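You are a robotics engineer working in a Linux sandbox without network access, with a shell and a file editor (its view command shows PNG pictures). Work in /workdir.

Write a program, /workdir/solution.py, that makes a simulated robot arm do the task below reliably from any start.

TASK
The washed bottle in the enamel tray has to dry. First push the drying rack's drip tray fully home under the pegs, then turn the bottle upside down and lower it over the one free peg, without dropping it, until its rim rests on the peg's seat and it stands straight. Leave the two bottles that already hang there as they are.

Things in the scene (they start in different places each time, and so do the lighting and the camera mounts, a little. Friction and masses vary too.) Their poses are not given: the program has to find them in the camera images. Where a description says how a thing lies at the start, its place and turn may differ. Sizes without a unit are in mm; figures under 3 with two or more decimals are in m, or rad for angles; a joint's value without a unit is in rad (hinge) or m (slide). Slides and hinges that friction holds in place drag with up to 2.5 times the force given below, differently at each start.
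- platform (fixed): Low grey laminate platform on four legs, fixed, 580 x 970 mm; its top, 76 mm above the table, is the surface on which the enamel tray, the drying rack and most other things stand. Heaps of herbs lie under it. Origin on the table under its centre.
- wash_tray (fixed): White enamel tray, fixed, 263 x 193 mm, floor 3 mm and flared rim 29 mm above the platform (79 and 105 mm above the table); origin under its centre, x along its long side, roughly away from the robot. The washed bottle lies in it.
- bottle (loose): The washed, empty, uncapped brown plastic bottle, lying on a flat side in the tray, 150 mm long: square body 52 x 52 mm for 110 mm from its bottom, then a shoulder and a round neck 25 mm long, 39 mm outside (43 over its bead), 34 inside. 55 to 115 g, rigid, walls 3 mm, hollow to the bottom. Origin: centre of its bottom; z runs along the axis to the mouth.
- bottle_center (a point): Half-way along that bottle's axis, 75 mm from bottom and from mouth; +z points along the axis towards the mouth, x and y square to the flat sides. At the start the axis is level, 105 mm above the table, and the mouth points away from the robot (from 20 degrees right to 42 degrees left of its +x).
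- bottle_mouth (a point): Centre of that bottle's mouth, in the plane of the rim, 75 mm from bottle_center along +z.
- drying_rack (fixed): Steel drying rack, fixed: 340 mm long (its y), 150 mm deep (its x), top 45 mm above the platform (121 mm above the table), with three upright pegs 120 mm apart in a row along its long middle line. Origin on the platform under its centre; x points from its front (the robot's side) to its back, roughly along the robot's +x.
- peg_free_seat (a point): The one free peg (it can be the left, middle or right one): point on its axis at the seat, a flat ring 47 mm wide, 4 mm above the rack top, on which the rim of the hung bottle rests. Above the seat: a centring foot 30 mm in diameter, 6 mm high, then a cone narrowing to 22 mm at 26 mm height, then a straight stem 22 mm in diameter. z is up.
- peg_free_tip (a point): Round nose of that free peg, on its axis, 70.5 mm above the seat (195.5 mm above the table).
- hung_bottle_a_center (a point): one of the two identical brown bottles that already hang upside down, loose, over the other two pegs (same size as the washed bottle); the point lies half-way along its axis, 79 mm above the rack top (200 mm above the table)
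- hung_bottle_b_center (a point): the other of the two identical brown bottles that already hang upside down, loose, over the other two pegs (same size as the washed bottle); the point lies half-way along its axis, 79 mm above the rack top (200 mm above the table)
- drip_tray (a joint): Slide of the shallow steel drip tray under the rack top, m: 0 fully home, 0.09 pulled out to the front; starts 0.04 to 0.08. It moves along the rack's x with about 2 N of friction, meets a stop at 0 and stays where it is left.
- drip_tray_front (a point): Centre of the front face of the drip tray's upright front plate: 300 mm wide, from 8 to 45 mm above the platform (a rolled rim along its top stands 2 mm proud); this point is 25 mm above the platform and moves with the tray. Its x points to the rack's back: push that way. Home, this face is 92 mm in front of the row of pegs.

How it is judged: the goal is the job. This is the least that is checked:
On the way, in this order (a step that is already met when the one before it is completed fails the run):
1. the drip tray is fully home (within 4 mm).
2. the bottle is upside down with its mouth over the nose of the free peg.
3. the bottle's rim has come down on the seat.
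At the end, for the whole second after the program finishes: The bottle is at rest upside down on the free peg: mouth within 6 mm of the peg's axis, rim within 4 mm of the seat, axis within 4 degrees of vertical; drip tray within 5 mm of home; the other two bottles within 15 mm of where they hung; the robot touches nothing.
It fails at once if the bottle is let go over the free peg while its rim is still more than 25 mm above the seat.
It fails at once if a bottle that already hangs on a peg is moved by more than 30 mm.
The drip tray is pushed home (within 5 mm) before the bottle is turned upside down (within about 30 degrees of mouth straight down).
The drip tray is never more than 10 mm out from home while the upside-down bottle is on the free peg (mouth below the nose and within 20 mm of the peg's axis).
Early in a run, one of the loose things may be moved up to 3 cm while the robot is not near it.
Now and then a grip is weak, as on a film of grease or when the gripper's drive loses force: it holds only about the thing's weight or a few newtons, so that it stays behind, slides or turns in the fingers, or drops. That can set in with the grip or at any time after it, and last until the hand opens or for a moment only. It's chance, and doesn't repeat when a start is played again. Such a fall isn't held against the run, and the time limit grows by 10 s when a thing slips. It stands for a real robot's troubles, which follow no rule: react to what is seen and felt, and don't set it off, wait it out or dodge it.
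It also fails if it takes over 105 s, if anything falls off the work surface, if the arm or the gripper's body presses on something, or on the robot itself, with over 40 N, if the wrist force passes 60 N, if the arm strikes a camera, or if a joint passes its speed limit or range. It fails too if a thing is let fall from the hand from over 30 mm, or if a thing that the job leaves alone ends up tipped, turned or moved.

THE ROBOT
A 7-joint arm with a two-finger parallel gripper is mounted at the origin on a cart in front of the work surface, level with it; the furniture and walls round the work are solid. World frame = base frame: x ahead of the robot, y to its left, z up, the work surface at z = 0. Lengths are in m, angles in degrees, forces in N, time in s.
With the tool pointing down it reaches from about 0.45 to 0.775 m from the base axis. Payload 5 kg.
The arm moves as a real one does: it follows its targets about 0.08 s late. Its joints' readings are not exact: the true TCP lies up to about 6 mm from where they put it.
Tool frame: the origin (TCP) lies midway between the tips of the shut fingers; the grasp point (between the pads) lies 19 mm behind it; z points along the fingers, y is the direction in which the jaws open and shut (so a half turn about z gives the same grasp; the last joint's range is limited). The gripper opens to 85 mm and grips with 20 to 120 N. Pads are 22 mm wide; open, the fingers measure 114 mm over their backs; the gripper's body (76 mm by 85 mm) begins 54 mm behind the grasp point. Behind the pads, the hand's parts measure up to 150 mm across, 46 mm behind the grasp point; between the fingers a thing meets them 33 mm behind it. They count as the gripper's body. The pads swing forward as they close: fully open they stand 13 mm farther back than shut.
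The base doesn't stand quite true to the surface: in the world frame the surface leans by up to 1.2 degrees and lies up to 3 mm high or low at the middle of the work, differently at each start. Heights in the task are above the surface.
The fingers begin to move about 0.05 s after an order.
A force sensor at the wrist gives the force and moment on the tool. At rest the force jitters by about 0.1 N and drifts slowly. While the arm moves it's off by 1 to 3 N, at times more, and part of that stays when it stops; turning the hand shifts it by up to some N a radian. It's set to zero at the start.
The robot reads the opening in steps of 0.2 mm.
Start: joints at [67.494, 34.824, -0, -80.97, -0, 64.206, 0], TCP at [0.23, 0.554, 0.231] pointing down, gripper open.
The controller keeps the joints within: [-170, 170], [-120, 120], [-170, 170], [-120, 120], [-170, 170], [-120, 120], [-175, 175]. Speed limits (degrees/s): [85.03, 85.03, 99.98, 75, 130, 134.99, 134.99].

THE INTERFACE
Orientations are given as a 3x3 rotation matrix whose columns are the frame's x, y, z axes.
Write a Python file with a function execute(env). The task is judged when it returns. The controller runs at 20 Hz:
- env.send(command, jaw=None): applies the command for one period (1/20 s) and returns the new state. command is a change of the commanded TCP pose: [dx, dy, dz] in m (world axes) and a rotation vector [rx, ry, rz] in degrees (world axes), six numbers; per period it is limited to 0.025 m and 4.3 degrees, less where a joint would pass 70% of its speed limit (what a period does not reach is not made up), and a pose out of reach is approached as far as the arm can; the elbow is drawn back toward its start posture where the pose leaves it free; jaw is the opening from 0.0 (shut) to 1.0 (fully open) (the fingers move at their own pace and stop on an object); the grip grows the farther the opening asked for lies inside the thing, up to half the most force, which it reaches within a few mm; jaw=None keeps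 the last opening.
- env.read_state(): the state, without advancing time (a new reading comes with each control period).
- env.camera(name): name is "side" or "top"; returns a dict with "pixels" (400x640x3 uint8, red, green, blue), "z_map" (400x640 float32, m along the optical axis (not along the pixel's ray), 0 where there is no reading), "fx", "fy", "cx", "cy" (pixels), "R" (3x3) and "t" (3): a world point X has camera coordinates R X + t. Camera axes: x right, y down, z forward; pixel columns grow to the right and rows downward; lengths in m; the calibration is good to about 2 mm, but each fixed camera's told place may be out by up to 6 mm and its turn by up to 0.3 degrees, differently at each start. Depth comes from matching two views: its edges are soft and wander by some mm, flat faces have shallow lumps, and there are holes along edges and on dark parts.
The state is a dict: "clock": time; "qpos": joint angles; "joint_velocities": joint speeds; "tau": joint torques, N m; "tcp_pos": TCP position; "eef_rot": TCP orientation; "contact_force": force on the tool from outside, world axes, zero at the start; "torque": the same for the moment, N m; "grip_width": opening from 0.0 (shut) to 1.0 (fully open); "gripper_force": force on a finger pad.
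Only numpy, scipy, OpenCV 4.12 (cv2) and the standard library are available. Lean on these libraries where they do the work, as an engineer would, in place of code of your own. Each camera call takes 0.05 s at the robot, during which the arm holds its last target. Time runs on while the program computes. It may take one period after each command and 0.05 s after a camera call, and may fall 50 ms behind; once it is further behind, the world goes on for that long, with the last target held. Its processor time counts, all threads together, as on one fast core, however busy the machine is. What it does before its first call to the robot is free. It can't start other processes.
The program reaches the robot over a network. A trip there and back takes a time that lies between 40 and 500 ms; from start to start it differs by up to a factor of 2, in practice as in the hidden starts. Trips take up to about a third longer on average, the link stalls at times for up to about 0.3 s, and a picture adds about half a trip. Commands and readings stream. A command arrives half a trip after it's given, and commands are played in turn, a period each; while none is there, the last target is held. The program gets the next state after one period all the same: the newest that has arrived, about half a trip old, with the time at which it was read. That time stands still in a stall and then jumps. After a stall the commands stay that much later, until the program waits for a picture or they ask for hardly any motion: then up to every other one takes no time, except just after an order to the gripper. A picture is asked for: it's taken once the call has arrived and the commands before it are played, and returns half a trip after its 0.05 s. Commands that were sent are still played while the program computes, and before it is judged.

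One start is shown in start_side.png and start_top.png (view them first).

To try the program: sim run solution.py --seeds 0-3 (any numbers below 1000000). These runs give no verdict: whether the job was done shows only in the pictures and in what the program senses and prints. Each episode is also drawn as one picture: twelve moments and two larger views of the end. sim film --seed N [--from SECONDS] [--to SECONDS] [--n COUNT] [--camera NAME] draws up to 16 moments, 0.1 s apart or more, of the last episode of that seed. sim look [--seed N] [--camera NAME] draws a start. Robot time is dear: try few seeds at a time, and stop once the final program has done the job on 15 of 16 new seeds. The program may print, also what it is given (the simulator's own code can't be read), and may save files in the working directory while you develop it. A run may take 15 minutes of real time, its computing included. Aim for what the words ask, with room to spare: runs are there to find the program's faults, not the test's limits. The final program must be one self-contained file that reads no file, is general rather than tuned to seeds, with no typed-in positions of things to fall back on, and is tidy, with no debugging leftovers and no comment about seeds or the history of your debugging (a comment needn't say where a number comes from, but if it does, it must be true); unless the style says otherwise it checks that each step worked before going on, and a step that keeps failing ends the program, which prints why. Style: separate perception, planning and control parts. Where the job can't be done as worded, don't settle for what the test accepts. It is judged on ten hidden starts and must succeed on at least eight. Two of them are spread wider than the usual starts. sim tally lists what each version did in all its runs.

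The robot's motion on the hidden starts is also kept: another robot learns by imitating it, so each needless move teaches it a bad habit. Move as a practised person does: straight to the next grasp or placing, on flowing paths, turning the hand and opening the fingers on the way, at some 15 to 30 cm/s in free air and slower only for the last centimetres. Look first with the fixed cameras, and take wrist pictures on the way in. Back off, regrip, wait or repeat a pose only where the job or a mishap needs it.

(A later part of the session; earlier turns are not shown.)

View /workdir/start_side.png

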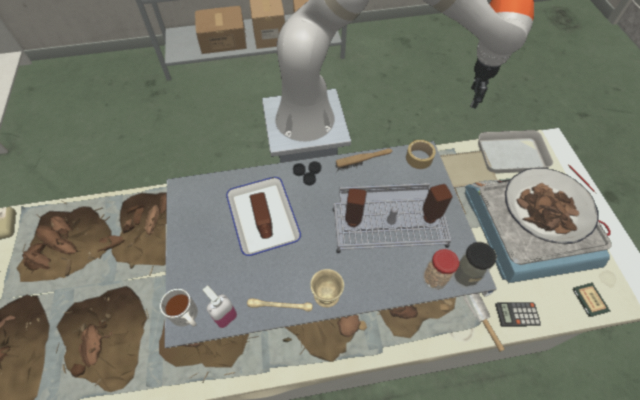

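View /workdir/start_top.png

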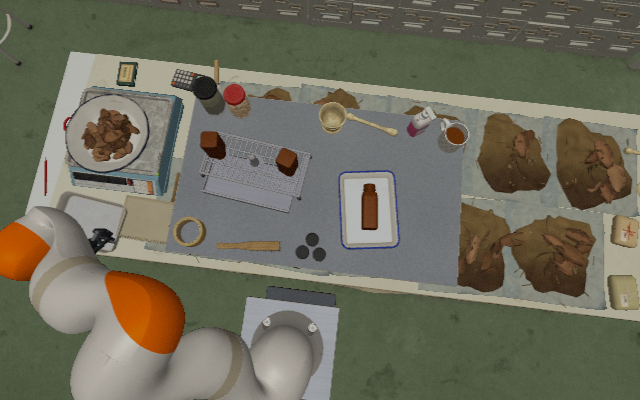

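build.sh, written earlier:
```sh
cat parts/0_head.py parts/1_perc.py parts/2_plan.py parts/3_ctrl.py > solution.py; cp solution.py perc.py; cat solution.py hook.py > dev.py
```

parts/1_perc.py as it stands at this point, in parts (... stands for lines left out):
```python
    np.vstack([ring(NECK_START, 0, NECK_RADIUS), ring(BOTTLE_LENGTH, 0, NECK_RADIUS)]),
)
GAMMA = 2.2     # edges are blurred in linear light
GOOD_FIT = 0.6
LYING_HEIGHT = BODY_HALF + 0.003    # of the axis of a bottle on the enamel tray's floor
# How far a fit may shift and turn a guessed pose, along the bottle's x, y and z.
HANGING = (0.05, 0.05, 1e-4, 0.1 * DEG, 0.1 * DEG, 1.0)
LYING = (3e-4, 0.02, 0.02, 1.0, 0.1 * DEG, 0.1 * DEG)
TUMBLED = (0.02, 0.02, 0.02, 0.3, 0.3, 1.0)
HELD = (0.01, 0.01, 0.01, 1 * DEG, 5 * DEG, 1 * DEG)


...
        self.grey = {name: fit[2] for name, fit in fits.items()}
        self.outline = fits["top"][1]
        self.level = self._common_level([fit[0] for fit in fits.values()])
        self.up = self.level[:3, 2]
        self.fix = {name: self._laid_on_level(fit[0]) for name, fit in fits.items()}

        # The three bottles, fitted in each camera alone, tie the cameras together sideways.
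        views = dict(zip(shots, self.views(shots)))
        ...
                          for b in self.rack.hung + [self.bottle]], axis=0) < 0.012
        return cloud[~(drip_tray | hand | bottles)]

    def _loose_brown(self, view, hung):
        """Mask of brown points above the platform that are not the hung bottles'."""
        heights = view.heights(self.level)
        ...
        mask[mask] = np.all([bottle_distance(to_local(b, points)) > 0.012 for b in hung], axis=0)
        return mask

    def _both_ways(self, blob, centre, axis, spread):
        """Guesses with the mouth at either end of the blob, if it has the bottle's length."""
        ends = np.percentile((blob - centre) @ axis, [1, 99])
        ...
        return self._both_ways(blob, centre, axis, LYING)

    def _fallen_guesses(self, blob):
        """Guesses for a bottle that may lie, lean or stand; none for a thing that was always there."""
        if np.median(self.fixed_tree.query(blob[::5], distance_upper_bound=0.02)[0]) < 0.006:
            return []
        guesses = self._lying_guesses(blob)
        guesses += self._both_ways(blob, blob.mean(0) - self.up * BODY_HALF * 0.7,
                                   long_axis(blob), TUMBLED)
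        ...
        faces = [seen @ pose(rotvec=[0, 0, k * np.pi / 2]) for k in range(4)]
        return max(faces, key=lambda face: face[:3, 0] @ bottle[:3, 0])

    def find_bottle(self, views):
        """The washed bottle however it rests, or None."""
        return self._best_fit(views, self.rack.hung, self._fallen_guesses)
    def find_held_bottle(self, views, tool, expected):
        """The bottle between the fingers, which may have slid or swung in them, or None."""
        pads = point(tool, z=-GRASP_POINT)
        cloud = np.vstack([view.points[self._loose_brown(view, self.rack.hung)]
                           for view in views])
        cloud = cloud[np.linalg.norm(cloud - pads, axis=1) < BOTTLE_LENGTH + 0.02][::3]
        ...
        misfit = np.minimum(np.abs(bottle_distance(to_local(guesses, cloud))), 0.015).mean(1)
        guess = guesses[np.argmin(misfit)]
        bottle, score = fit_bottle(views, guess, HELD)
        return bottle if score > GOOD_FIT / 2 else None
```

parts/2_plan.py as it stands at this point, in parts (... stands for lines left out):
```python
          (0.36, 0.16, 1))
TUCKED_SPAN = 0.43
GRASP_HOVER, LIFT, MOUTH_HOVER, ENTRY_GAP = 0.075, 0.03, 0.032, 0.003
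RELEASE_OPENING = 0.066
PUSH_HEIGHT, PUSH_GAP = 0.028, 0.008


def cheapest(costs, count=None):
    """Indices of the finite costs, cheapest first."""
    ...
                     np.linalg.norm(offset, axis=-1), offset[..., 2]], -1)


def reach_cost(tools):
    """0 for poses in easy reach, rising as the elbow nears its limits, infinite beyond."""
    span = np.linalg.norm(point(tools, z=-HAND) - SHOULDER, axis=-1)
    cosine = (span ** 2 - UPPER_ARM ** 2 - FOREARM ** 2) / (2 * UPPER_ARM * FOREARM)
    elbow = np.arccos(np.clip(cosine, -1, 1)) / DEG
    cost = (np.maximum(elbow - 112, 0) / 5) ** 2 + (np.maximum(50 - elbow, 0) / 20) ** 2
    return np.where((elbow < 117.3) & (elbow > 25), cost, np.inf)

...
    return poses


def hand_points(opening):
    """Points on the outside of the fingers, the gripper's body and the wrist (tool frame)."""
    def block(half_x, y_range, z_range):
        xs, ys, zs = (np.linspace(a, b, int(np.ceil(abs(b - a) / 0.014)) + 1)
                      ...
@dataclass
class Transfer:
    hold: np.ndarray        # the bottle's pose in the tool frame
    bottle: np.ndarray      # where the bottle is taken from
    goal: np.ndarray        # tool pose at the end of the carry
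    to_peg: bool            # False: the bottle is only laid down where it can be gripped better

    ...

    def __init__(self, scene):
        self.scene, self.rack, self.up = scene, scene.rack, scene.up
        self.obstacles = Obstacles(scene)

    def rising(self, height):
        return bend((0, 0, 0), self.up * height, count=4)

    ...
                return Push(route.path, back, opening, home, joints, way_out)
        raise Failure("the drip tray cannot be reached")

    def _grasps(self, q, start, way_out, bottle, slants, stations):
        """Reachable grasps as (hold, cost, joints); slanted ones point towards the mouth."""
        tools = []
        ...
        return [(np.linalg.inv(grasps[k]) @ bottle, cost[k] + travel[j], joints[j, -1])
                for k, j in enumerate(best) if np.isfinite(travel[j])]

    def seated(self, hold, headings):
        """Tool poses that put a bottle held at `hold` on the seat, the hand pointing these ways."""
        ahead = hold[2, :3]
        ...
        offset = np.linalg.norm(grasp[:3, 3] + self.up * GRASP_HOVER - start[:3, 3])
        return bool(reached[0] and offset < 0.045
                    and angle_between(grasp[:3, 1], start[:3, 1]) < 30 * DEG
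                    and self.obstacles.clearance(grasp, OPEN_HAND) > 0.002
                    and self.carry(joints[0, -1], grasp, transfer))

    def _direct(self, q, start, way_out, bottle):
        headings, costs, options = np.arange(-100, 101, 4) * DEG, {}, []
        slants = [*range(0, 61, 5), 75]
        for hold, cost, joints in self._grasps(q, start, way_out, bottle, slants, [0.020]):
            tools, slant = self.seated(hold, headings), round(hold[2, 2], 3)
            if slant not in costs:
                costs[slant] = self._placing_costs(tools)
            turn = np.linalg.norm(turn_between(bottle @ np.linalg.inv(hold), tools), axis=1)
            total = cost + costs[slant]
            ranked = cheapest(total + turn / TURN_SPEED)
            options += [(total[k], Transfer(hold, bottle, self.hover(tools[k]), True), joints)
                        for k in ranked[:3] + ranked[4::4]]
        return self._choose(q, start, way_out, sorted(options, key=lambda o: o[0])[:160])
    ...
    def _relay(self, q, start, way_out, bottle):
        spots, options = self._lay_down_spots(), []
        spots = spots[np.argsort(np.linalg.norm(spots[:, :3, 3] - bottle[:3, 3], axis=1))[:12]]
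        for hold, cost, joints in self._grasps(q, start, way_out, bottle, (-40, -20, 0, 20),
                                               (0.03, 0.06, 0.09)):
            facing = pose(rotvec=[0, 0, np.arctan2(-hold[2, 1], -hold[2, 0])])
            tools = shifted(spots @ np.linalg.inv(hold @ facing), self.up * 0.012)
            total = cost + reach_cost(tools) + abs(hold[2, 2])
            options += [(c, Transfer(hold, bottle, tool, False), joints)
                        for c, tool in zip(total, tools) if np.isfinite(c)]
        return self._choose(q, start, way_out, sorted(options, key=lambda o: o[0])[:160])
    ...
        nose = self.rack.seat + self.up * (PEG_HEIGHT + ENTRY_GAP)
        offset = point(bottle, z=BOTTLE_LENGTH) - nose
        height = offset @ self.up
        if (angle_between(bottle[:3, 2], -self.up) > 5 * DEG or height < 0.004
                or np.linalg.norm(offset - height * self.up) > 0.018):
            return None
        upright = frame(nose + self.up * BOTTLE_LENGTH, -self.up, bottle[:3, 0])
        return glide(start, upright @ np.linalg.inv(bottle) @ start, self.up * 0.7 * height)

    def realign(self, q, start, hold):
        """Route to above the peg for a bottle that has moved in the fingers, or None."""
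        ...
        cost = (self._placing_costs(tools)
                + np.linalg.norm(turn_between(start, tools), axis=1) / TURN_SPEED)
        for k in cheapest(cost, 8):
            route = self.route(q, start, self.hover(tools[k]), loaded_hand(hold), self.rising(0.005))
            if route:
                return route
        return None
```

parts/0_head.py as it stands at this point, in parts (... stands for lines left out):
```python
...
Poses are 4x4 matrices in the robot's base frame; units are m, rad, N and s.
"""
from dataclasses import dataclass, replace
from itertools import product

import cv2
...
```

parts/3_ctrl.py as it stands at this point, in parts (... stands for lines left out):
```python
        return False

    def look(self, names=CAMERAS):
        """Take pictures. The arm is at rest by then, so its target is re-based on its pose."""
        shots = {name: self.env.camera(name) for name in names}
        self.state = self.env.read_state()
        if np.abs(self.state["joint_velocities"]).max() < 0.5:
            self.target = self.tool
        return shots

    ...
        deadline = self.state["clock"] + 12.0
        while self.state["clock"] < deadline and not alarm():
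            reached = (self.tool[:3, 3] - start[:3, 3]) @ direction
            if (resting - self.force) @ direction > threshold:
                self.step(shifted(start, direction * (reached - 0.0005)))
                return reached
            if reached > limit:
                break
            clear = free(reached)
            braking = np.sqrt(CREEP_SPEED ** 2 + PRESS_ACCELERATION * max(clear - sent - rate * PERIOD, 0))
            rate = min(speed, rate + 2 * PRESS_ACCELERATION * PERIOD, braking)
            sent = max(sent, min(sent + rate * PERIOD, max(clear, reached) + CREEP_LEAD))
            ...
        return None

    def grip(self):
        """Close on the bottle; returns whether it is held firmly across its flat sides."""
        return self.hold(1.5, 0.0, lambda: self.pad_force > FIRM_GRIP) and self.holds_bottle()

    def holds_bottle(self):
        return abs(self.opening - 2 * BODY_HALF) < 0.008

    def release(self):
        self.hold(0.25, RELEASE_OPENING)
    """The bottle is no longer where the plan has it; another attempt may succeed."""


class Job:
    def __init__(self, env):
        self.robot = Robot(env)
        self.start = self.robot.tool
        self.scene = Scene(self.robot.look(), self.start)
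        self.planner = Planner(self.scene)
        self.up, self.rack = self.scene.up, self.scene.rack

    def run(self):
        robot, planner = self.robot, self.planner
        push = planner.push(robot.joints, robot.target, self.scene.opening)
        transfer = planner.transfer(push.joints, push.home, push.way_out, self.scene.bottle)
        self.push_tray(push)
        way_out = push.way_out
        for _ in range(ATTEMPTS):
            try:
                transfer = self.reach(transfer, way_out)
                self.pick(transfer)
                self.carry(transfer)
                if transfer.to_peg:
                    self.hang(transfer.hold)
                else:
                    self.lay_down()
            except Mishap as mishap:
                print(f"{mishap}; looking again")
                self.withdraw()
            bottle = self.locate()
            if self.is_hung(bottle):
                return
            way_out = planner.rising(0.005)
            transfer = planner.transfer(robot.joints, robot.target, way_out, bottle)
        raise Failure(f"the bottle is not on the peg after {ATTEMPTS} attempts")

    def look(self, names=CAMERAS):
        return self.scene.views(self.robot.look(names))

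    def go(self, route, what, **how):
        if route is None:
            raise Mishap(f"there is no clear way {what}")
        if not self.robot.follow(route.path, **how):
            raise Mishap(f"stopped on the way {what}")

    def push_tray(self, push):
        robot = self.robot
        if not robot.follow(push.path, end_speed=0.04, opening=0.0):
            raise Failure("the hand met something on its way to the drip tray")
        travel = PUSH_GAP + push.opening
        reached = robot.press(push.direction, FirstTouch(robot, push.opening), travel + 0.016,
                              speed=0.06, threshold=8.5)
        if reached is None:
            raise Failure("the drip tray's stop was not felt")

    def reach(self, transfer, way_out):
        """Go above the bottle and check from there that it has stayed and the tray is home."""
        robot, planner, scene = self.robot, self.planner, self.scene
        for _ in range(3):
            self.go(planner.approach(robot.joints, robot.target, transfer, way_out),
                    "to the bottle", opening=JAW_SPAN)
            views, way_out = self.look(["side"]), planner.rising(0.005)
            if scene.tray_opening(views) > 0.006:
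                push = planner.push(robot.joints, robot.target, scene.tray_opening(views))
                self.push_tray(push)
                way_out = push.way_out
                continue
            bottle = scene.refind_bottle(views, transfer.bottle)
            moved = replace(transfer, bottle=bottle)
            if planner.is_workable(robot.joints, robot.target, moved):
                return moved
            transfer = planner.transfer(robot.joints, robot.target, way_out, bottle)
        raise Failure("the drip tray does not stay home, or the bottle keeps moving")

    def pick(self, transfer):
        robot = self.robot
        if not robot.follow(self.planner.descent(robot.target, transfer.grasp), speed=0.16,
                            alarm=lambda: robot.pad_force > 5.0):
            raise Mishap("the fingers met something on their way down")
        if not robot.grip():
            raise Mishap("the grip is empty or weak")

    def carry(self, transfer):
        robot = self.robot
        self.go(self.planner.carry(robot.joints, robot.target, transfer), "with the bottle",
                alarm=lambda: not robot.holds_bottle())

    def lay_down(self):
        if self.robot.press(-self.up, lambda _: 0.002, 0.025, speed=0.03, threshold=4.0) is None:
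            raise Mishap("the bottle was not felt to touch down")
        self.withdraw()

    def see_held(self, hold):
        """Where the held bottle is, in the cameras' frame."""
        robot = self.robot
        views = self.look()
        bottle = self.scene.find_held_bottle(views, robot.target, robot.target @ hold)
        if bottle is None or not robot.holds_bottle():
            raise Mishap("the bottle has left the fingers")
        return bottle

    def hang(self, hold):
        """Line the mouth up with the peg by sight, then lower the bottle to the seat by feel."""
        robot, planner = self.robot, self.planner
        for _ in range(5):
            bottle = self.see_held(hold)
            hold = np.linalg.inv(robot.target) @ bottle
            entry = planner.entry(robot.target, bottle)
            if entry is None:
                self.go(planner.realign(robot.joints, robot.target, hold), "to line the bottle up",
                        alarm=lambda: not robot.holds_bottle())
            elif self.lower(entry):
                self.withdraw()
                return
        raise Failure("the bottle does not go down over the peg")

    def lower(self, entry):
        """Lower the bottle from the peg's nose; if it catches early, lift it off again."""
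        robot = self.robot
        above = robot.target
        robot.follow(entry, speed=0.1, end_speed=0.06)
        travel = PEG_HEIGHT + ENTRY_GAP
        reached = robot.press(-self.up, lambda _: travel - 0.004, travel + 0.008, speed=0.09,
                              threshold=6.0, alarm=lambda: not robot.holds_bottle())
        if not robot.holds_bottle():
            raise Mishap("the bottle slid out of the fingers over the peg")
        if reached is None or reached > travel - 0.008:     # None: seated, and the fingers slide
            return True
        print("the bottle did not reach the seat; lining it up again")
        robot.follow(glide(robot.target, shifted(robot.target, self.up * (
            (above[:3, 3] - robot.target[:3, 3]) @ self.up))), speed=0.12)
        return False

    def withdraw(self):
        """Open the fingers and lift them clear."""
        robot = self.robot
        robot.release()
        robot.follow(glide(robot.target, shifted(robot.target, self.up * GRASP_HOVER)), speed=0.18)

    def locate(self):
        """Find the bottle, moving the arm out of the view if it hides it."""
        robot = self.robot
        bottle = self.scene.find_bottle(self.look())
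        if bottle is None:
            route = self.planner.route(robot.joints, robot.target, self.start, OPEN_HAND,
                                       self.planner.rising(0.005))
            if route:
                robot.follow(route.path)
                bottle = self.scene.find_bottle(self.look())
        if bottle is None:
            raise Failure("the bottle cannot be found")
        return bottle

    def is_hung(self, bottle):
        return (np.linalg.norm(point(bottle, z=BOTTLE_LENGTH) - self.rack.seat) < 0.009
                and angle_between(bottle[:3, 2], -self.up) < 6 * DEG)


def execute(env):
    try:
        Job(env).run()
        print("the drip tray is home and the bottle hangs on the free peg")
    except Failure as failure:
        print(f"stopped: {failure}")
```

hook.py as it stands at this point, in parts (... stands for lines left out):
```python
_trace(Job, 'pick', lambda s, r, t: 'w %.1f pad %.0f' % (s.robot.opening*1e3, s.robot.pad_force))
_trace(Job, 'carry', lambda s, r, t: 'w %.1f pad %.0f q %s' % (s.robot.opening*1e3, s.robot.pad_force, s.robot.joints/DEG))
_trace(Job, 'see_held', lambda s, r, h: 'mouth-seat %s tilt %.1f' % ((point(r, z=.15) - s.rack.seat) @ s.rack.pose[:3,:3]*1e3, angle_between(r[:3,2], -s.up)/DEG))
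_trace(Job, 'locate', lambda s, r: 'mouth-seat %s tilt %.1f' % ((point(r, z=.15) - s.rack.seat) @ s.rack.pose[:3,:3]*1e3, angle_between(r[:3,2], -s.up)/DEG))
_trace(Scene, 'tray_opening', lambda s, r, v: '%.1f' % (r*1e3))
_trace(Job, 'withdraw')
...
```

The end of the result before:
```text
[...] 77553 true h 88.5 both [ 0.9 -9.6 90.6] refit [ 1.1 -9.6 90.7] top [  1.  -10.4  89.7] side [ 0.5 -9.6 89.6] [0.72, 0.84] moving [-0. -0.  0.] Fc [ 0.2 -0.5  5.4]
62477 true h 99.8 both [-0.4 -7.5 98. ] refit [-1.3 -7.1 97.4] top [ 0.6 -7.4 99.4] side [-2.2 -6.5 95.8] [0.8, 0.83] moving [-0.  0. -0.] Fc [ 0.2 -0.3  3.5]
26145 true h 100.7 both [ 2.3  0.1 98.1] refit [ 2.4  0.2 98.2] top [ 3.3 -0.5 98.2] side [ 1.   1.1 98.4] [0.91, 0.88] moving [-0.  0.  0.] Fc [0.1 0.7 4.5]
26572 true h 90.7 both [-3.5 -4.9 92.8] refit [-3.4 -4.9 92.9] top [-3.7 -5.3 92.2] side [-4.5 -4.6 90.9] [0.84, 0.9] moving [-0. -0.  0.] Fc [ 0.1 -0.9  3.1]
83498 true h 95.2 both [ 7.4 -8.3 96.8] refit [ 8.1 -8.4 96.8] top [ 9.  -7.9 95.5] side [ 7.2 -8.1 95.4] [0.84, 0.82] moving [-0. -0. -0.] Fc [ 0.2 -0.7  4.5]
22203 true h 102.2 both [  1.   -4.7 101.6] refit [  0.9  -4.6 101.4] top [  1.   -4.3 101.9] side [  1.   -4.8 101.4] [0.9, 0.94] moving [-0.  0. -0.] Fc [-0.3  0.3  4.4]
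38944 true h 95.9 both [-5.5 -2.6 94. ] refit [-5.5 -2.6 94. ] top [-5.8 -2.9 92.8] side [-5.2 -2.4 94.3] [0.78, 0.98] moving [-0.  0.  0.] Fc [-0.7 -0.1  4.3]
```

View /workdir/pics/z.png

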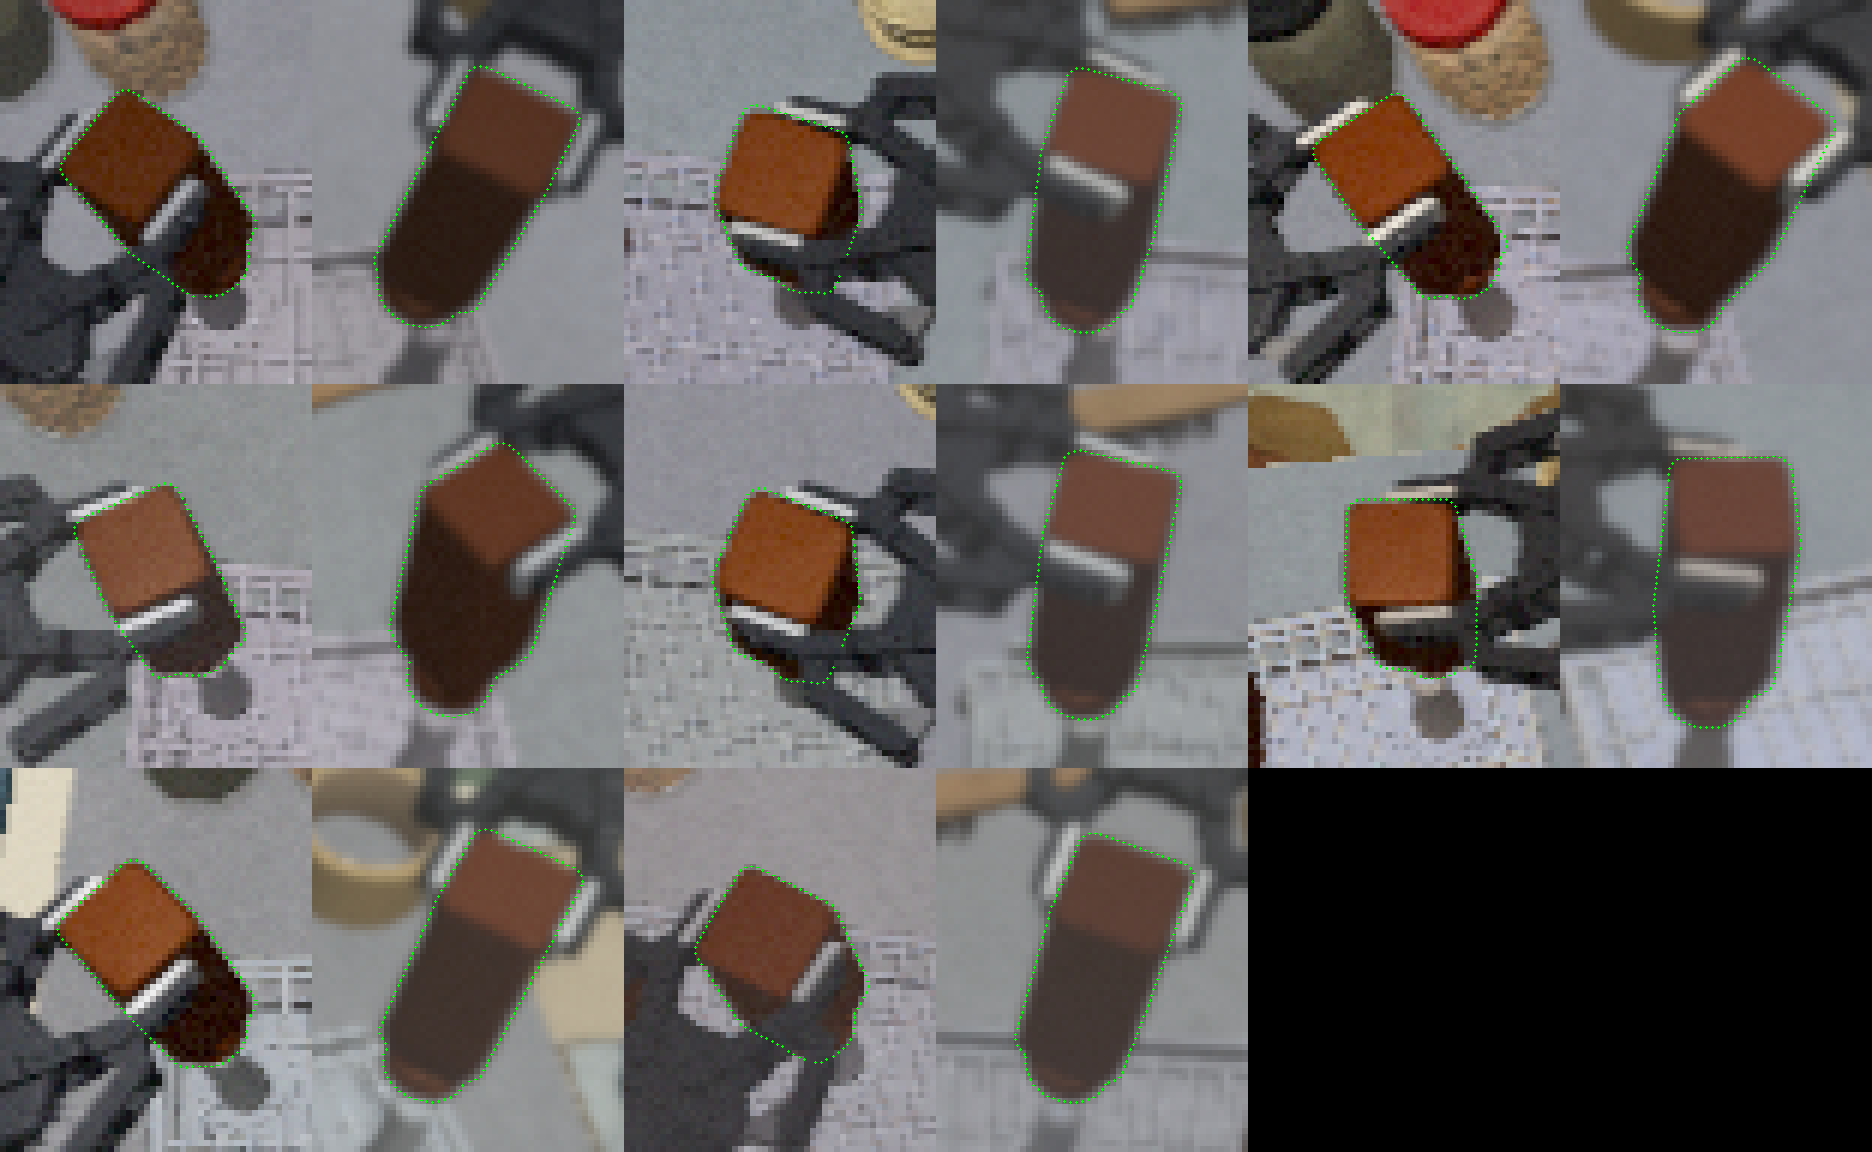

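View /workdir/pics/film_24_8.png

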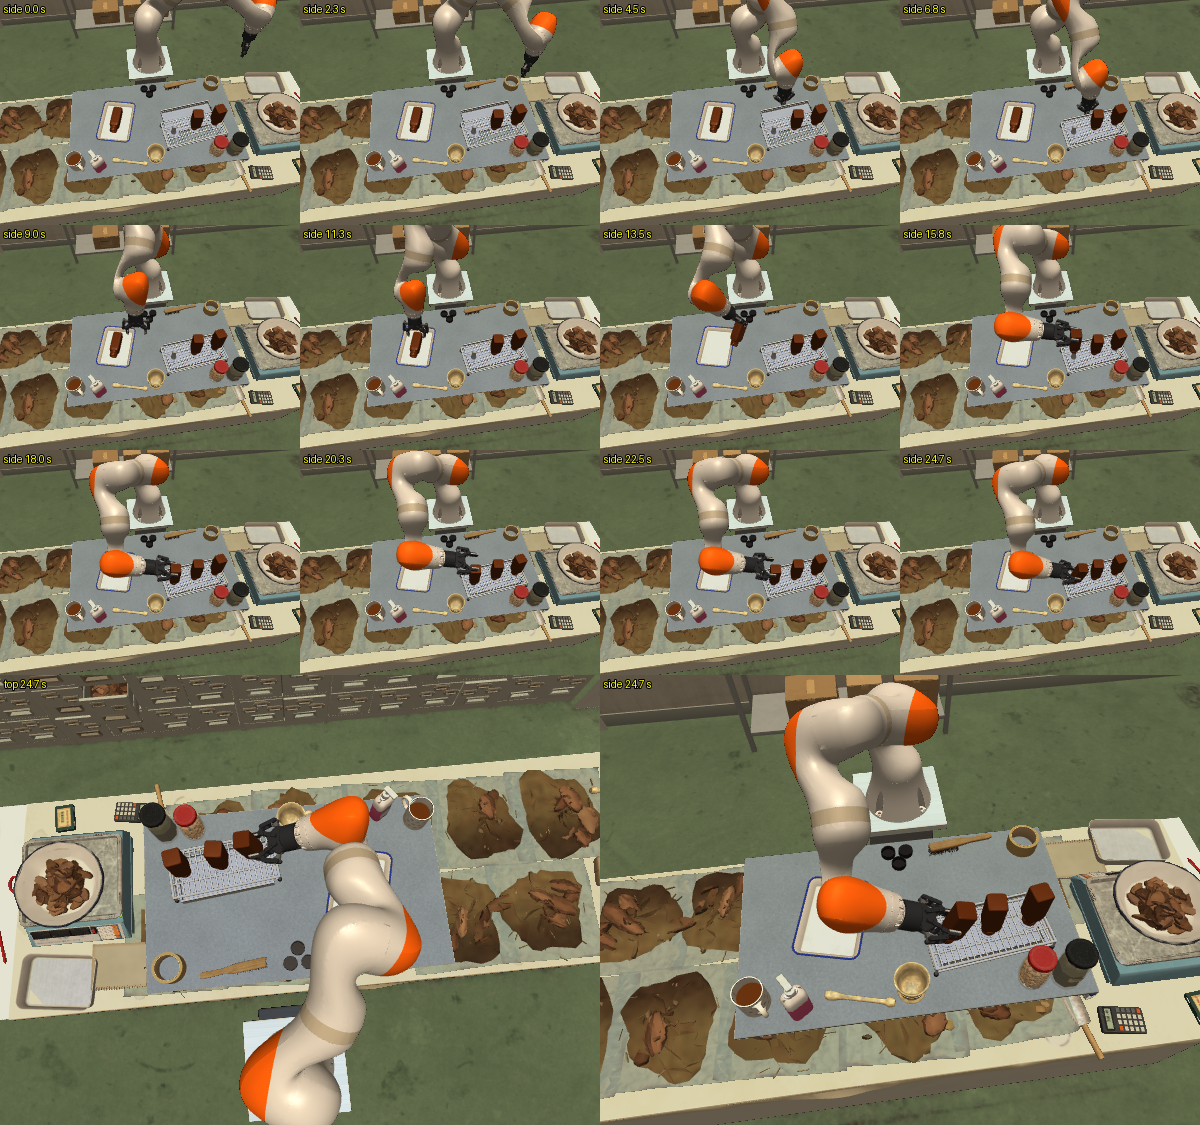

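```bash
cd /workdir; python3 - <<'E'
def sub(s,a,b):
    assert a in s,a
    return s.replace(a,b)
s=open('parts/1_perc.py').read()
s=sub(s,"HELD = (0.01, 0.01, 0.01, 1 * DEG, 5 * DEG, 1 * DEG)","HELD = (0.01, 0.01, 0.01, 3 * DEG, 5 * DEG, 2 * DEG)\nON_PEG = (0.005, 0.005, 0.02, 3 * DEG, 3 * DEG, 1.0)")
s=sub(s,'''        self.up = self.level[:3, 2]
''','''        self.up = self.level[:3, 2]
        self.fixed_tree = None
''')
a=s.index("    def _loose_brown(self"); b=s.index("    def _both_ways")
s=s[:a]+'''    def _loose_brown(self, view, hung, ceiling=0.23):
        """Mask of brown points above the platform that belong to nothing known to stay put."""
        heights = view.heights(self.level)
        mask = view.brown & view.valid & (heights > 0.008) & (heights < ceiling)
        points = view.points[mask]
        loose = np.all([bottle_distance(to_local(b, points)) > 0.012 for b in hung], axis=0)
        if self.fixed_tree is not None:
            loose &= np.isinf(self.fixed_tree.query(points, distance_upper_bound=0.006)[0])
        mask[mask] = loose
        return mask

'''+s[b:]
s=sub(s,'''; none for a thing that was always there."""
        if np.median(self.fixed_tree.query(blob[::5], distance_upper_bound=0.02)[0]) < 0.006:
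            return []
''','''."""
''')
s=sub(s,"self._loose_brown(view, self.rack.hung)]","self._loose_brown(view, self.rack.hung, 0.55)]")
s=sub(s,'''    def find_bottle(self, views):''','''    def find_bottle_on_peg(self, views):
        """The bottle if it is upside down over the free peg, or None."""
        top = self.rack.seat + self.up * BOTTLE_LENGTH
        guesses = [frame(top, -self.up, [np.cos(a), np.sin(a), 0]) for a in np.arange(3) * 30 * DEG]
        bottle, score = max((fit_bottle(views, guess, ON_PEG) for guess in guesses),
                            key=lambda fit: fit[1])
        return bottle if score > PARTLY_HIDDEN_FIT else None

    def find_bottle(self, views):''')
s=sub(s,"GOOD_FIT = 0.6\n","GOOD_FIT, PARTLY_HIDDEN_FIT = 0.6, 0.45     # shares of the outline that must be seen\n")
s=sub(s,"score > GOOD_FIT / 2","score > PARTLY_HIDDEN_FIT")
open('parts/1_perc.py','w').write(s)

s=open('parts/2_plan.py').read()
s=sub(s,"RELEASE_OPENING = 0.066\n",'''RELEASE_OPENING = 0.066
# Ways to grip, in order of preference: pads' height over the bottle's axis, opening on the way in.
GRIPS = ((0.005, 0.082), (0.011, 0.082), (0.011, 0.072), (0.017, 0.072))
''')
s=sub(s,'''def reach_cost(tools):
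    """0 for poses in easy reach, rising as the elbow nears its limits, infinite beyond."""
    span = np.linalg.norm(point(tools, z=-HAND) - SHOULDER, axis=-1)
    cosine = (span ** 2 - UPPER_ARM ** 2 - FOREARM ** 2) / (2 * UPPER_ARM * FOREARM)
    elbow = np.arccos(np.clip(cosine, -1, 1)) / DEG
''','''def elbow_degrees(tools):
    span = np.linalg.norm(point(tools, z=-HAND) - SHOULDER, axis=-1)
    cosine = (span ** 2 - UPPER_ARM ** 2 - FOREARM ** 2) / (2 * UPPER_ARM * FOREARM)
    return np.arccos(np.clip(cosine, -1, 1)) / DEG


def reach_cost(tools):
    """0 for poses in easy reach, rising as the elbow nears its limits, infinite beyond."""
    elbow = elbow_degrees(tools)
''')
s=sub(s,"def hand_points(opening):","@cache\ndef hand_points(opening):")
s=sub(s,'''    bottle: np.ndarray      # where the bottle is taken from
''','''    opening: float          # of the fingers on the way in
    bottle: np.ndarray      # where the bottle is taken from
''')
a=s.index("    def _grasps("); b=s.index("    def seated(")
s=s[:a]+'''    def _grasp_room(self, grasps, opening):
        return np.minimum(self.obstacles.clearance(grasps, hand_points(opening)),
                          self.obstacles.clearance(grasps, HOLDING_HAND))

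    def _grasps(self, q, start, way_out, bottle, slants, stations):
        """Reachable grasps as (hold, opening, cost, joints).

        The pads lie `station` from the bottle's bottom; a slanted hand points towards the mouth.
        """
        found = []
        for face, slant, station in product(range(4), slants, stations):
            s, c = np.sin(slant * DEG), np.cos(slant * DEG)
            side = bottle @ pose(rotvec=[0, 0, face * np.pi / 2])
            if side[2, :3] @ [-c, 0, s] > -0.3:
                continue
            choices = []
            for rank, (height, opening) in enumerate(GRIPS):
                grasp = side @ frame([height * c, 0, station], [-c, 0, s], [s, 0, c])
                grasp = grasp @ pose([0, 0, GRASP_POINT])
                cost = rank / 2 + reach_cost(along(grasp, self.rising(GRASP_HOVER))).max()
                room = self._grasp_room(grasp, opening) if np.isfinite(cost) else 0
                if room > 0.002:
                    choices.append((cost + 200 * max(0.012 - room, 0), grasp, opening))
                if room > 0.012:
                    break
            if choices:
                cost, grasp, opening = min(choices, key=lambda choice: choice[0])
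                found += [(cost, grasp, opening), (cost, grasp @ HALF_TURN, opening)]
        if not found:
            return []
        cost, grasps, openings = zip(*found)
        index, _, joints, travel = self._trials(
            q, np.tile(start, (len(grasps), 1, 1)), np.array(grasps), ARCHES[1:2], way_out,
            self.rising(GRASP_HOVER)[::-1])
        best = [min(np.flatnonzero(index == k), key=travel.__getitem__) for k in range(len(grasps))]
        return [(np.linalg.inv(grasps[k]) @ bottle, openings[k], cost[k] + travel[j], joints[j, -1])
                for k, j in enumerate(best) if np.isfinite(travel[j])]

'''+s[b:]
s=sub(s,"for hold, cost, joints in self._grasps(q, start, way_out, bottle, slants, [0.020]):","for hold, opening, cost, joints in self._grasps(q, start, way_out, bottle, slants, [0.02]):")
s=sub(s,"slant = self.seated(hold, headings), round(hold[2, 2], 3)","kind = self.seated(hold, headings), tuple(np.round(hold[2, 2:], 4))")
s=sub(s,'''            if slant not in costs:
                costs[slant] =''','''            if kind not in costs:
                costs[kind] =''').replace("costs[slant]","costs[kind]")
s=sub(s,"Transfer(hold, bottle, self.hover","Transfer(hold, opening, bottle, self.hover")
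s=sub(s,'''for hold, cost, joints in self._grasps(q, start, way_out, bottle, (-40, -20, 0, 20),
                                               (0.03, 0.06, 0.09)):''','''for hold, opening, cost, joints in self._grasps(q, start, way_out, bottle,
                                                        (-40, -20, 0, 20), (0.03, 0.06, 0.09)):''')
s=sub(s,"Transfer(hold, bottle, tool","Transfer(hold, opening, bottle, tool")
s=sub(s,"self.up * 0.012)\n            total","self.up * LAY_GAP)\n            total")
s=sub(s,"PUSH_HEIGHT, PUSH_GAP = 0.028, 0.008","PUSH_HEIGHT, PUSH_GAP, LAY_GAP = 0.028, 0.008, 0.010")
s=sub(s,"self.obstacles.clearance(grasp, OPEN_HAND) > 0.002","self._grasp_room(grasp, transfer.opening) > 0.002")
s=sub(s,'''> 5 * DEG or height < 0.004
                or np.linalg.norm(offset - height * self.up) > 0.018):''','''> 8 * DEG or height < 0.004
                or np.linalg.norm(offset - height * self.up) > min(0.03, 0.006 + height)):''')
s=sub(s,'''        return glide(start, upright @ np.linalg.inv(bottle) @ start, self.up * 0.7 * height)
''','''        goal = upright @ np.linalg.inv(bottle) @ start
        way_down = along(goal, self.rising(-PEG_HEIGHT - ENTRY_GAP))
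        if (elbow_degrees(way_down).max() > 119.3
                or self.obstacles.clearance(way_down[-1], RELEASING_HAND) < 0.002):
            return None
        return glide(start, goal, self.up * 0.7 * height)
''')
s=sub(s,'''            route = self.route(q, start, self.hover(tools[k]), loaded_hand(hold), self.rising(0.005))
''','''            route = self.route(q, start, self.hover(tools[k]), loaded_hand(hold), self.rising(0.005))
''')
open('parts/2_plan.py','w').write(s)

s=open('parts/0_head.py').read()
s=sub(s,"from itertools","from functools import cache\nfrom itertools")
open('parts/0_head.py','w').write(s)

s=open('parts/3_ctrl.py').read()
s=sub(s,'''        """Take pictures. The arm is at rest by then, so its target is re-based on its pose."""
        shots = {name: self.env.camera(name) for name in names}
        self.state = self.env.read_state()
        if np.abs(self.state["joint_velocities"]).max() < 0.5:
''','''        """Take pictures; if the arm is at rest by then, re-base the target on its pose."""
        shots = {name: self.env.camera(name) for name in names}
        self.state = self.env.read_state()
        twist = forward(self.joints[None])[1][0] @ self.state["joint_velocities"] * DEG
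        if np.linalg.norm(twist[:3]) < 0.004 and np.linalg.norm(twist[3:]) < DEG:
''')
s=sub(s,'''            if (resting - self.force) @ direction > threshold:''','''            clear = free(reached)
            knocks = 10.0 if reached < clear - 0.008 else 0.0
            if (resting - self.force) @ direction > threshold + knocks:''')
s=sub(s,'''            clear = free(reached)
            braking''','''            braking''')
s=sub(s,'''        return self.hold(1.5, 0.0, lambda: self.pad_force > FIRM_GRIP) and self.holds_bottle()
''','''        for gap in (0.016, 0.011, 0.007, 0.004, 0.002, 0.0, -0.002):
            self.step(opening=2 * BODY_HALF + gap)
        return self.hold(1.3, 0.0, lambda: self.pad_force > FIRM_GRIP) and self.holds_bottle()
''')
s=sub(s,'''        return abs(self.opening - 2 * BODY_HALF) < 0.008
''','''        return self.opening > 2 * NECK_RADIUS - 0.005
''')
s=sub(s,'''it is held firmly across its flat sides."""''','''it is held firmly."""''')
s=s[:s.index("class Job:")]+'''class Job:
    def __init__(self, env):
        self.robot = Robot(env)
        self.start = self.robot.tool
        self.scene = Scene(self.robot.look(), self.start)
        self.planner = Planner(self.scene)
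        self.up, self.rack = self.scene.up, self.scene.rack

    def run(self):
        robot, planner = self.robot, self.planner
        push = planner.push(robot.joints, robot.target, self.scene.opening)
        transfer = planner.transfer(push.joints, push.home, push.way_out, self.scene.bottle)
        self.push_tray(push)
        way_out = push.way_out
        for _ in range(ATTEMPTS):
            try:
                transfer = self.reach(transfer, way_out)
                self.pick(transfer)
                self.carry(transfer)
                if transfer.to_peg:
                    self.hang(transfer.hold)
                else:
                    self.lay_down()
            except Mishap as mishap:
                print(f"{mishap}; looking again")
            self.withdraw()
            views = self.look()
            if self.is_hung(views):
                return
            bottle, way_out = self.locate(views), planner.lift_off
            transfer = planner.transfer(robot.joints, robot.target, way_out, bottle)
        raise Failure(f"the bottle is not on the peg after {ATTEMPTS} attempts")

    def look(self, names=CAMERAS):
        return self.scene.views(self.robot.look(names))

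    def push_tray(self, push):
        """Push until the tray's stop is felt."""
        robot = self.robot
        if not robot.follow(push.path, end_speed=0.04, opening=0.0):
            raise Failure("the hand met something on its way to the drip tray")
        limit = PUSH_GAP + push.opening + 0.018
        if robot.press(push.direction, FirstTouch(robot, push.opening), limit, speed=0.06,
                       threshold=8.5) is None:
            raise Failure("the drip tray's stop was not felt")

    def reach(self, transfer, way_out):
        """Go above the bottle and check from there that the tray is home and the bottle in place."""
        robot, planner, scene = self.robot, self.planner, self.scene
        for _ in range(4):
            route = planner.approach(robot.joints, robot.target, transfer, way_out)
            if route is None:
                transfer = planner.transfer(robot.joints, robot.target, way_out, transfer.bottle)
                continue
            if not robot.follow(route.path, opening=transfer.opening):
                raise Mishap("the hand met something on its way to the bottle")
            views, way_out = self.look(["side"]), planner.lift_off
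            opening = scene.tray_opening(views)
            if opening > 0.006:
                push = planner.push(robot.joints, robot.target, opening)
                self.push_tray(push)
                way_out = push.way_out
                continue
            transfer = replace(transfer, bottle=scene.refind_bottle(views, transfer.bottle))
            if planner.is_workable(robot.joints, robot.target, transfer):
                return transfer
            transfer = planner.transfer(robot.joints, robot.target, way_out, transfer.bottle)
        raise Failure("the drip tray does not stay home, or no grasp stays in reach")

    def pick(self, transfer):
        robot = self.robot
        if not robot.follow(self.planner.descent(robot.target, transfer.grasp), speed=0.16,
                            alarm=lambda: robot.pad_force > 5.0):
            raise Mishap("the fingers met something on their way down")
        if not robot.grip():
            raise Mishap("the grip is empty or weak")

    def carry(self, transfer):
        """Lift and turn the bottle; if the grip fades while it is still low, put it back."""
        robot, grasp = self.robot, self.robot.target

        def fading():
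            low = np.linalg.norm(robot.tool[:3, 3] - grasp[:3, 3]) < LIFT
            return low and robot.pad_force < WEAK_GRIP

        route = self.planner.carry(robot.joints, grasp, transfer)
        if route is None:
            raise Mishap("there is no clear way with the bottle")
        if robot.follow(route.path, alarm=lambda: fading() or not robot.holds_bottle()):
            return
        if not robot.holds_bottle():
            raise Mishap("the bottle slid out of the fingers")
        if fading():
            robot.follow(self.planner.descent(robot.target, shifted(grasp, self.up * 0.003)),
                         speed=0.1)
            raise Mishap("the grip faded")
        if not transfer.to_peg:
            raise Failure("the carried bottle met something")

    def lay_down(self):
        self.robot.press(-self.up, lambda _: 0.003, LAY_GAP + 0.008, speed=0.03, threshold=4.0)

    def see_held(self, hold):
        """Where the held bottle is, in the cameras' frame."""
        robot = self.robot
        for _ in range(2):
            bottle = self.scene.find_held_bottle(self.look(), robot.target, robot.target @ hold)
            if not robot.holds_bottle():
                raise Mishap("the bottle slid out of the fingers")
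            if bottle is not None:
                return bottle
        raise Failure("the bottle in the fingers cannot be made out")

    def hang(self, hold):
        """Line the mouth up with the peg by sight, then lower the bottle to the seat by feel."""
        robot, planner = self.robot, self.planner
        for _ in range(5):
            bottle = self.see_held(hold)
            hold = np.linalg.inv(robot.target) @ bottle
            entry = planner.entry(robot.target, bottle)
            if entry is not None:
                if self.lower(entry):
                    return
                continue
            print("the bottle has shifted in the fingers; lining it up again")
            route = planner.realign(robot.joints, robot.target, hold)
            if route is None:
                raise Failure("the bottle cannot be lined up with the peg as it is held")
            robot.follow(route.path, alarm=lambda: not robot.holds_bottle())
        raise Failure("the bottle does not go down over the peg")

    def lower(self, entry):
        """Lower the bottle over the peg; if it catches above the seat, lift it off again."""
        robot = self.robot
        travel, reached = PEG_HEIGHT + ENTRY_GAP, 0.0
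        if robot.follow(entry, speed=0.1, end_speed=0.06, alarm=lambda: not robot.holds_bottle()):
            reached = robot.press(-self.up, lambda _: travel - 0.004, travel + 0.008, speed=0.09,
                                  threshold=6.0, alarm=lambda: not robot.holds_bottle())
        if not robot.holds_bottle():
            raise Mishap("the bottle slid out of the fingers over the peg")
        # No contact past the seat's depth: the bottle is down and the fingers slide on it.
        if reached is None or reached > travel - 0.008:
            return True
        print("the bottle caught above the seat; lifting it off")
        self.rise((entry[0, :3, 3] - robot.target[:3, 3]) @ self.up)
        return False

    def rise(self, distance):
        robot = self.robot
        if distance > 0.005:
            robot.follow(glide(robot.target, shifted(robot.target, self.up * distance)), speed=0.18)

    def withdraw(self):
        """Open the fingers and, unless they are well above everything, lift them clear."""
        self.robot.release()
        clear = SEAT_HEIGHT + BOTTLE_LENGTH + 0.05
        self.rise(min(GRASP_HOVER, clear - self.scene.height(self.robot.target[:3, 3])))

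    def is_hung(self, views):
        bottle = self.scene.find_bottle_on_peg(views)
        if bottle is None:
            return False
        if (np.linalg.norm(point(bottle, z=BOTTLE_LENGTH) - self.rack.seat) > 0.008
                or angle_between(bottle[:3, 2], -self.up) > 4 * DEG):
            raise Failure("the bottle is on the peg but does not stand straight on its seat")
        return True

    def locate(self, views):
        """Find the loose bottle, moving the arm out of the way if it hides it."""
        robot, planner = self.robot, self.planner
        bottle = self.scene.find_bottle(views)
        if bottle is None:
            route = planner.route(robot.joints, robot.target, self.start, OPEN_HAND, planner.lift_off)
            if route and robot.follow(route.path):
                bottle = self.scene.find_bottle(self.look())
        if bottle is None:
            raise Failure("the bottle cannot be found")
        offset = to_local(frame(self.rack.seat, self.up, [1, 0, 0]), point(bottle, z=0.075)[None])[0]
        if np.hypot(*offset[:2]) < BODY_HALF and offset[2] > 0.05:
            raise Failure("the bottle is on the peg, but its seating could not be confirmed")
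        return bottle


def execute(env):
    try:
        Job(env).run()
        print("the drip tray is home and the bottle hangs on the free peg")
    except Failure as failure:
        print(f"stopped: {failure}")
'''
open('parts/3_ctrl.py','w').write(s)
s=open('parts/2_plan.py').read()
s=sub(s,"loaded_hand(hold), self.rising(0.005))","loaded_hand(hold), self.lift_off)")
s=sub(s,"        self.obstacles = Obstacles(scene)\n","        self.obstacles = Obstacles(scene)\n        self.lift_off = self.rising(0.005)\n")
open('parts/2_plan.py','w').write(s)
s=open('hook.py').read()
s=sub(s,"_trace(Job, 'locate', lambda s, r:","_trace(Scene, 'find_bottle_on_peg', lambda s, r, v: r is not None and 'mouth-seat %s tilt %.1f' % ((point(r, z=.15) - s.rack.seat) @ s.rack.pose[:3,:3]*1e3, angle_between(r[:3,2], -s.up)/DEG))\n_trace(Job, 'locate', lambda s, r, v:")
open('hook.py','w').write(s)
E
sh build.sh; cat > t8.py <<'E'
from perc import *
import pickle,sys,glob,time
np.set_printoptions(precision=1,suppress=True,linewidth=220)
def toolof(s): T=np.eye(4); T[:3,:3]=s['eef_rot']; T[:3,3]=s['tcp_pos']; return T
import perc
for f in sorted(glob.glob('log/r*.pkl')):
    L,P=pickle.load(open(f,'rb')); S=Scene({p[0]:p[2] for p in P[:2]},toolof(P[0][3])); out=[]
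    for i in range(len(P)-1):
        if P[i][0]=='top':
            V=S.views({p[0]:p[2] for p in P[i:i+2]}); top=S.rack.seat+S.up*.15; t=time.process_time()
            b,sc=max((fit_bottle(V,frame(top,-S.up,[np.cos(a),np.sin(a),0]),ON_PEG) for a in np.arange(3)*30*DEG),key=lambda f:f[1])
            out.append('w%.0f sc %.2f %s %.1f'%(P[i][3]['grip_width']*85,sc,(point(b,z=.15)-S.rack.seat)*1e3,angle_between(b[:3,2],-S.up)/DEG))
    print(f,' | '.join(out),'%.2f'%(time.process_time()-t))
E
export OMP_NUM_THREADS=1 OPENBLAS_NUM_THREADS=1; python3 t8.py;  for k in 0 1 2 3; do python3 t6.py $((k*25)) $((k*25+25)) > log/syn$k.txt 2>&1 & done; wait; cat log/syn?.txt | grep -E "RELAY|FAIL|Error|NOCARRY|ok 0|room [0-9] |minJ6 1?[0-9] "; cat log/syn?.txt | awk '{print $14}' | sort | uniq -c
```

```text
log/r22203.pkl w85 sc 0.00 [0. 0. 0.] 0.0 | w51 sc 0.46 [ 2.5 -5.7 61.9] 1.0 | w66 sc 1.00 [-1.8 -0.3  0.6] 0.9 0.09
log/r26145.pkl w85 sc 0.06 [-0.2 -0.8 -2.4] 0.3 | w51 sc 0.34 [-6.6 -3.  39.7] 4.5 | w66 sc 0.95 [ 0.7  0.8 -1.2] 0.1 0.08
log/r26572.pkl w85 sc 0.00 [ 0.  0. -0.] 0.0 | w51 sc 0.86 [-5.3 -6.7 92.4] 1.1 | w66 sc 0.88 [0.  0.2 1.4] 0.5 0.08
log/r38944.pkl w85 sc 0.01 [ 0.2 -0.1  0.7] 0.0 | w51 sc 0.66 [-4.8 -3.2 91.9] 1.3 | w66 sc 1.00 [-0.2  0.2 -1.2] 0.5 0.13
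log/r50244.pkl w85 sc 0.02 [0.1 2.4 3.8] 0.6 | w66 sc 0.10 [1.8 2.9 5.6] 1.1 | w66 sc 0.06 [ 2.7 -0.7  8.3] 0.7 | w51 sc 0.59 [-0.5 -1.  85.9] 1.8 | w66 sc 1.00 [ 0.1  0.6 -1.1] 1.0 0.09
log/r52752.pkl w85 sc 0.08 [ 0.1  3.5 -1.1] 1.0 | w52 sc 0.46 [ -8.1 -10.2  58.7] 3.6 | w66 sc 1.00 [ 0.2 -0.1 -2.4] 0.2 0.08
log/r60725.pkl w85 sc 0.00 [0. 0. 0.] 0.0 | w66 sc 0.00 [0. 0. 0.] 0.0 | w51 sc 0.40 [ 1.5  2.2 74.5] 1.9 | w66 sc 0.88 [ 1.1  0.2 -0.5] 0.4 0.09
log/r61911.pkl w85 sc 0.00 [0. 0. 0.] 0.0 | w51 sc 0.52 [ 0.9 -1.5 85.4] 2.2 | w66 sc 0.99 [ 1.5  0.7 -1.5] 0.4 0.08
log/r62477.pkl w85 sc 0.16 [ 0.9 -0.9  6.6] 0.3 | w51 sc 0.40 [-3.5 -2.1 24.8] 2.5 | w66 sc 1.00 [-0.9  0.3 -1.4] 0.4 0.09
log/r77553.pkl w85 sc 0.16 [ 3.8  0.1 12.6] 1.1 | w51 sc 0.63 [-6.6 -9.3 80.2] 4.4 | w66 sc 0.90 [ 0.4 -0.   0.6] 0.5 0.08
log/r83498.pkl w85 sc 0.15 [ 1.6 -1.   7.6] 0.9 | w52 sc 0.47 [-6.4 -0.  63.2] 4.0 | w66 sc 0.86 [ 0.6 -0.7  1.3] 0.3 0.08
2 rack 0.57 0.09   9 k  0 open 66 bottle 0.51 -0.24 -10 t0.2 pushroom 25 26 RELAY sl -0 hd -174 room -63 T 2.1 ok 1 | T 2.0 ok 1 minJ6 47 vmax 0.43 zmax 0.17 cl 35
11 rack 0.56 0.13   3 k  1 open 65 bottle 0.43 -0.19 -19 t0.2 pushroom 28 71 RELAY sl -0 hd -174 room -63 T 3.0 ok 1 | T 2.3 ok 1 minJ6 40 vmax 0.50 zmax 0.17 cl 27
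67 rack 0.59 0.05   0 k  0 open 76 bottle 0.51 -0.31  -1 t0.2 pushroom 20 33 peg sl 30 hd -32 room 12 T 4.0 ok 1 | T 3.8 ok 1 minJ6 17 vmax 0.48 zmax 0.43 cl 26
69 rack 0.61 0.14  10 k  0 open 67 bottle 0.49 -0.22  16 t0.2 pushroom 12 61 peg sl 20 hd -20 room 9 T 2.7 ok 1 | T 3.8 ok 1 minJ6 22 vmax 0.42 zmax 0.44 cl 33
81 rack 0.59 0.07  12 k  0 open 42 bottle 0.48 -0.29  10 t0.2 pushroom 21 71 peg sl 35 hd 69 room 12 T 3.1 ok 1 | T 3.7 ok 1 minJ6 19 vmax 0.54 zmax 0.35 cl 35
85 rack 0.55 0.13  -1 k  0 open 61 bottle 0.55 -0.22  -7 t0.2 pushroom 28 25 peg sl 25 hd -32 room 8 T 3.2 ok 1 | T 3.7 ok 1 minJ6 8 vmax 0.50 zmax 0.44 cl 35
92 rack 0.61 0.04  -4 k  0 open 42 bottle 0.42 -0.21 -21 t0.2 pushroom 28 74 RELAY sl 0 hd -174 room -63 T 2.2 ok 1 | T 2.4 ok 1 minJ6 39 vmax 0.45 zmax 0.17 cl 33
      5 t0.1
     39 t0.2
     54 t0.3
      1 t0.4
      1 t0.5
```

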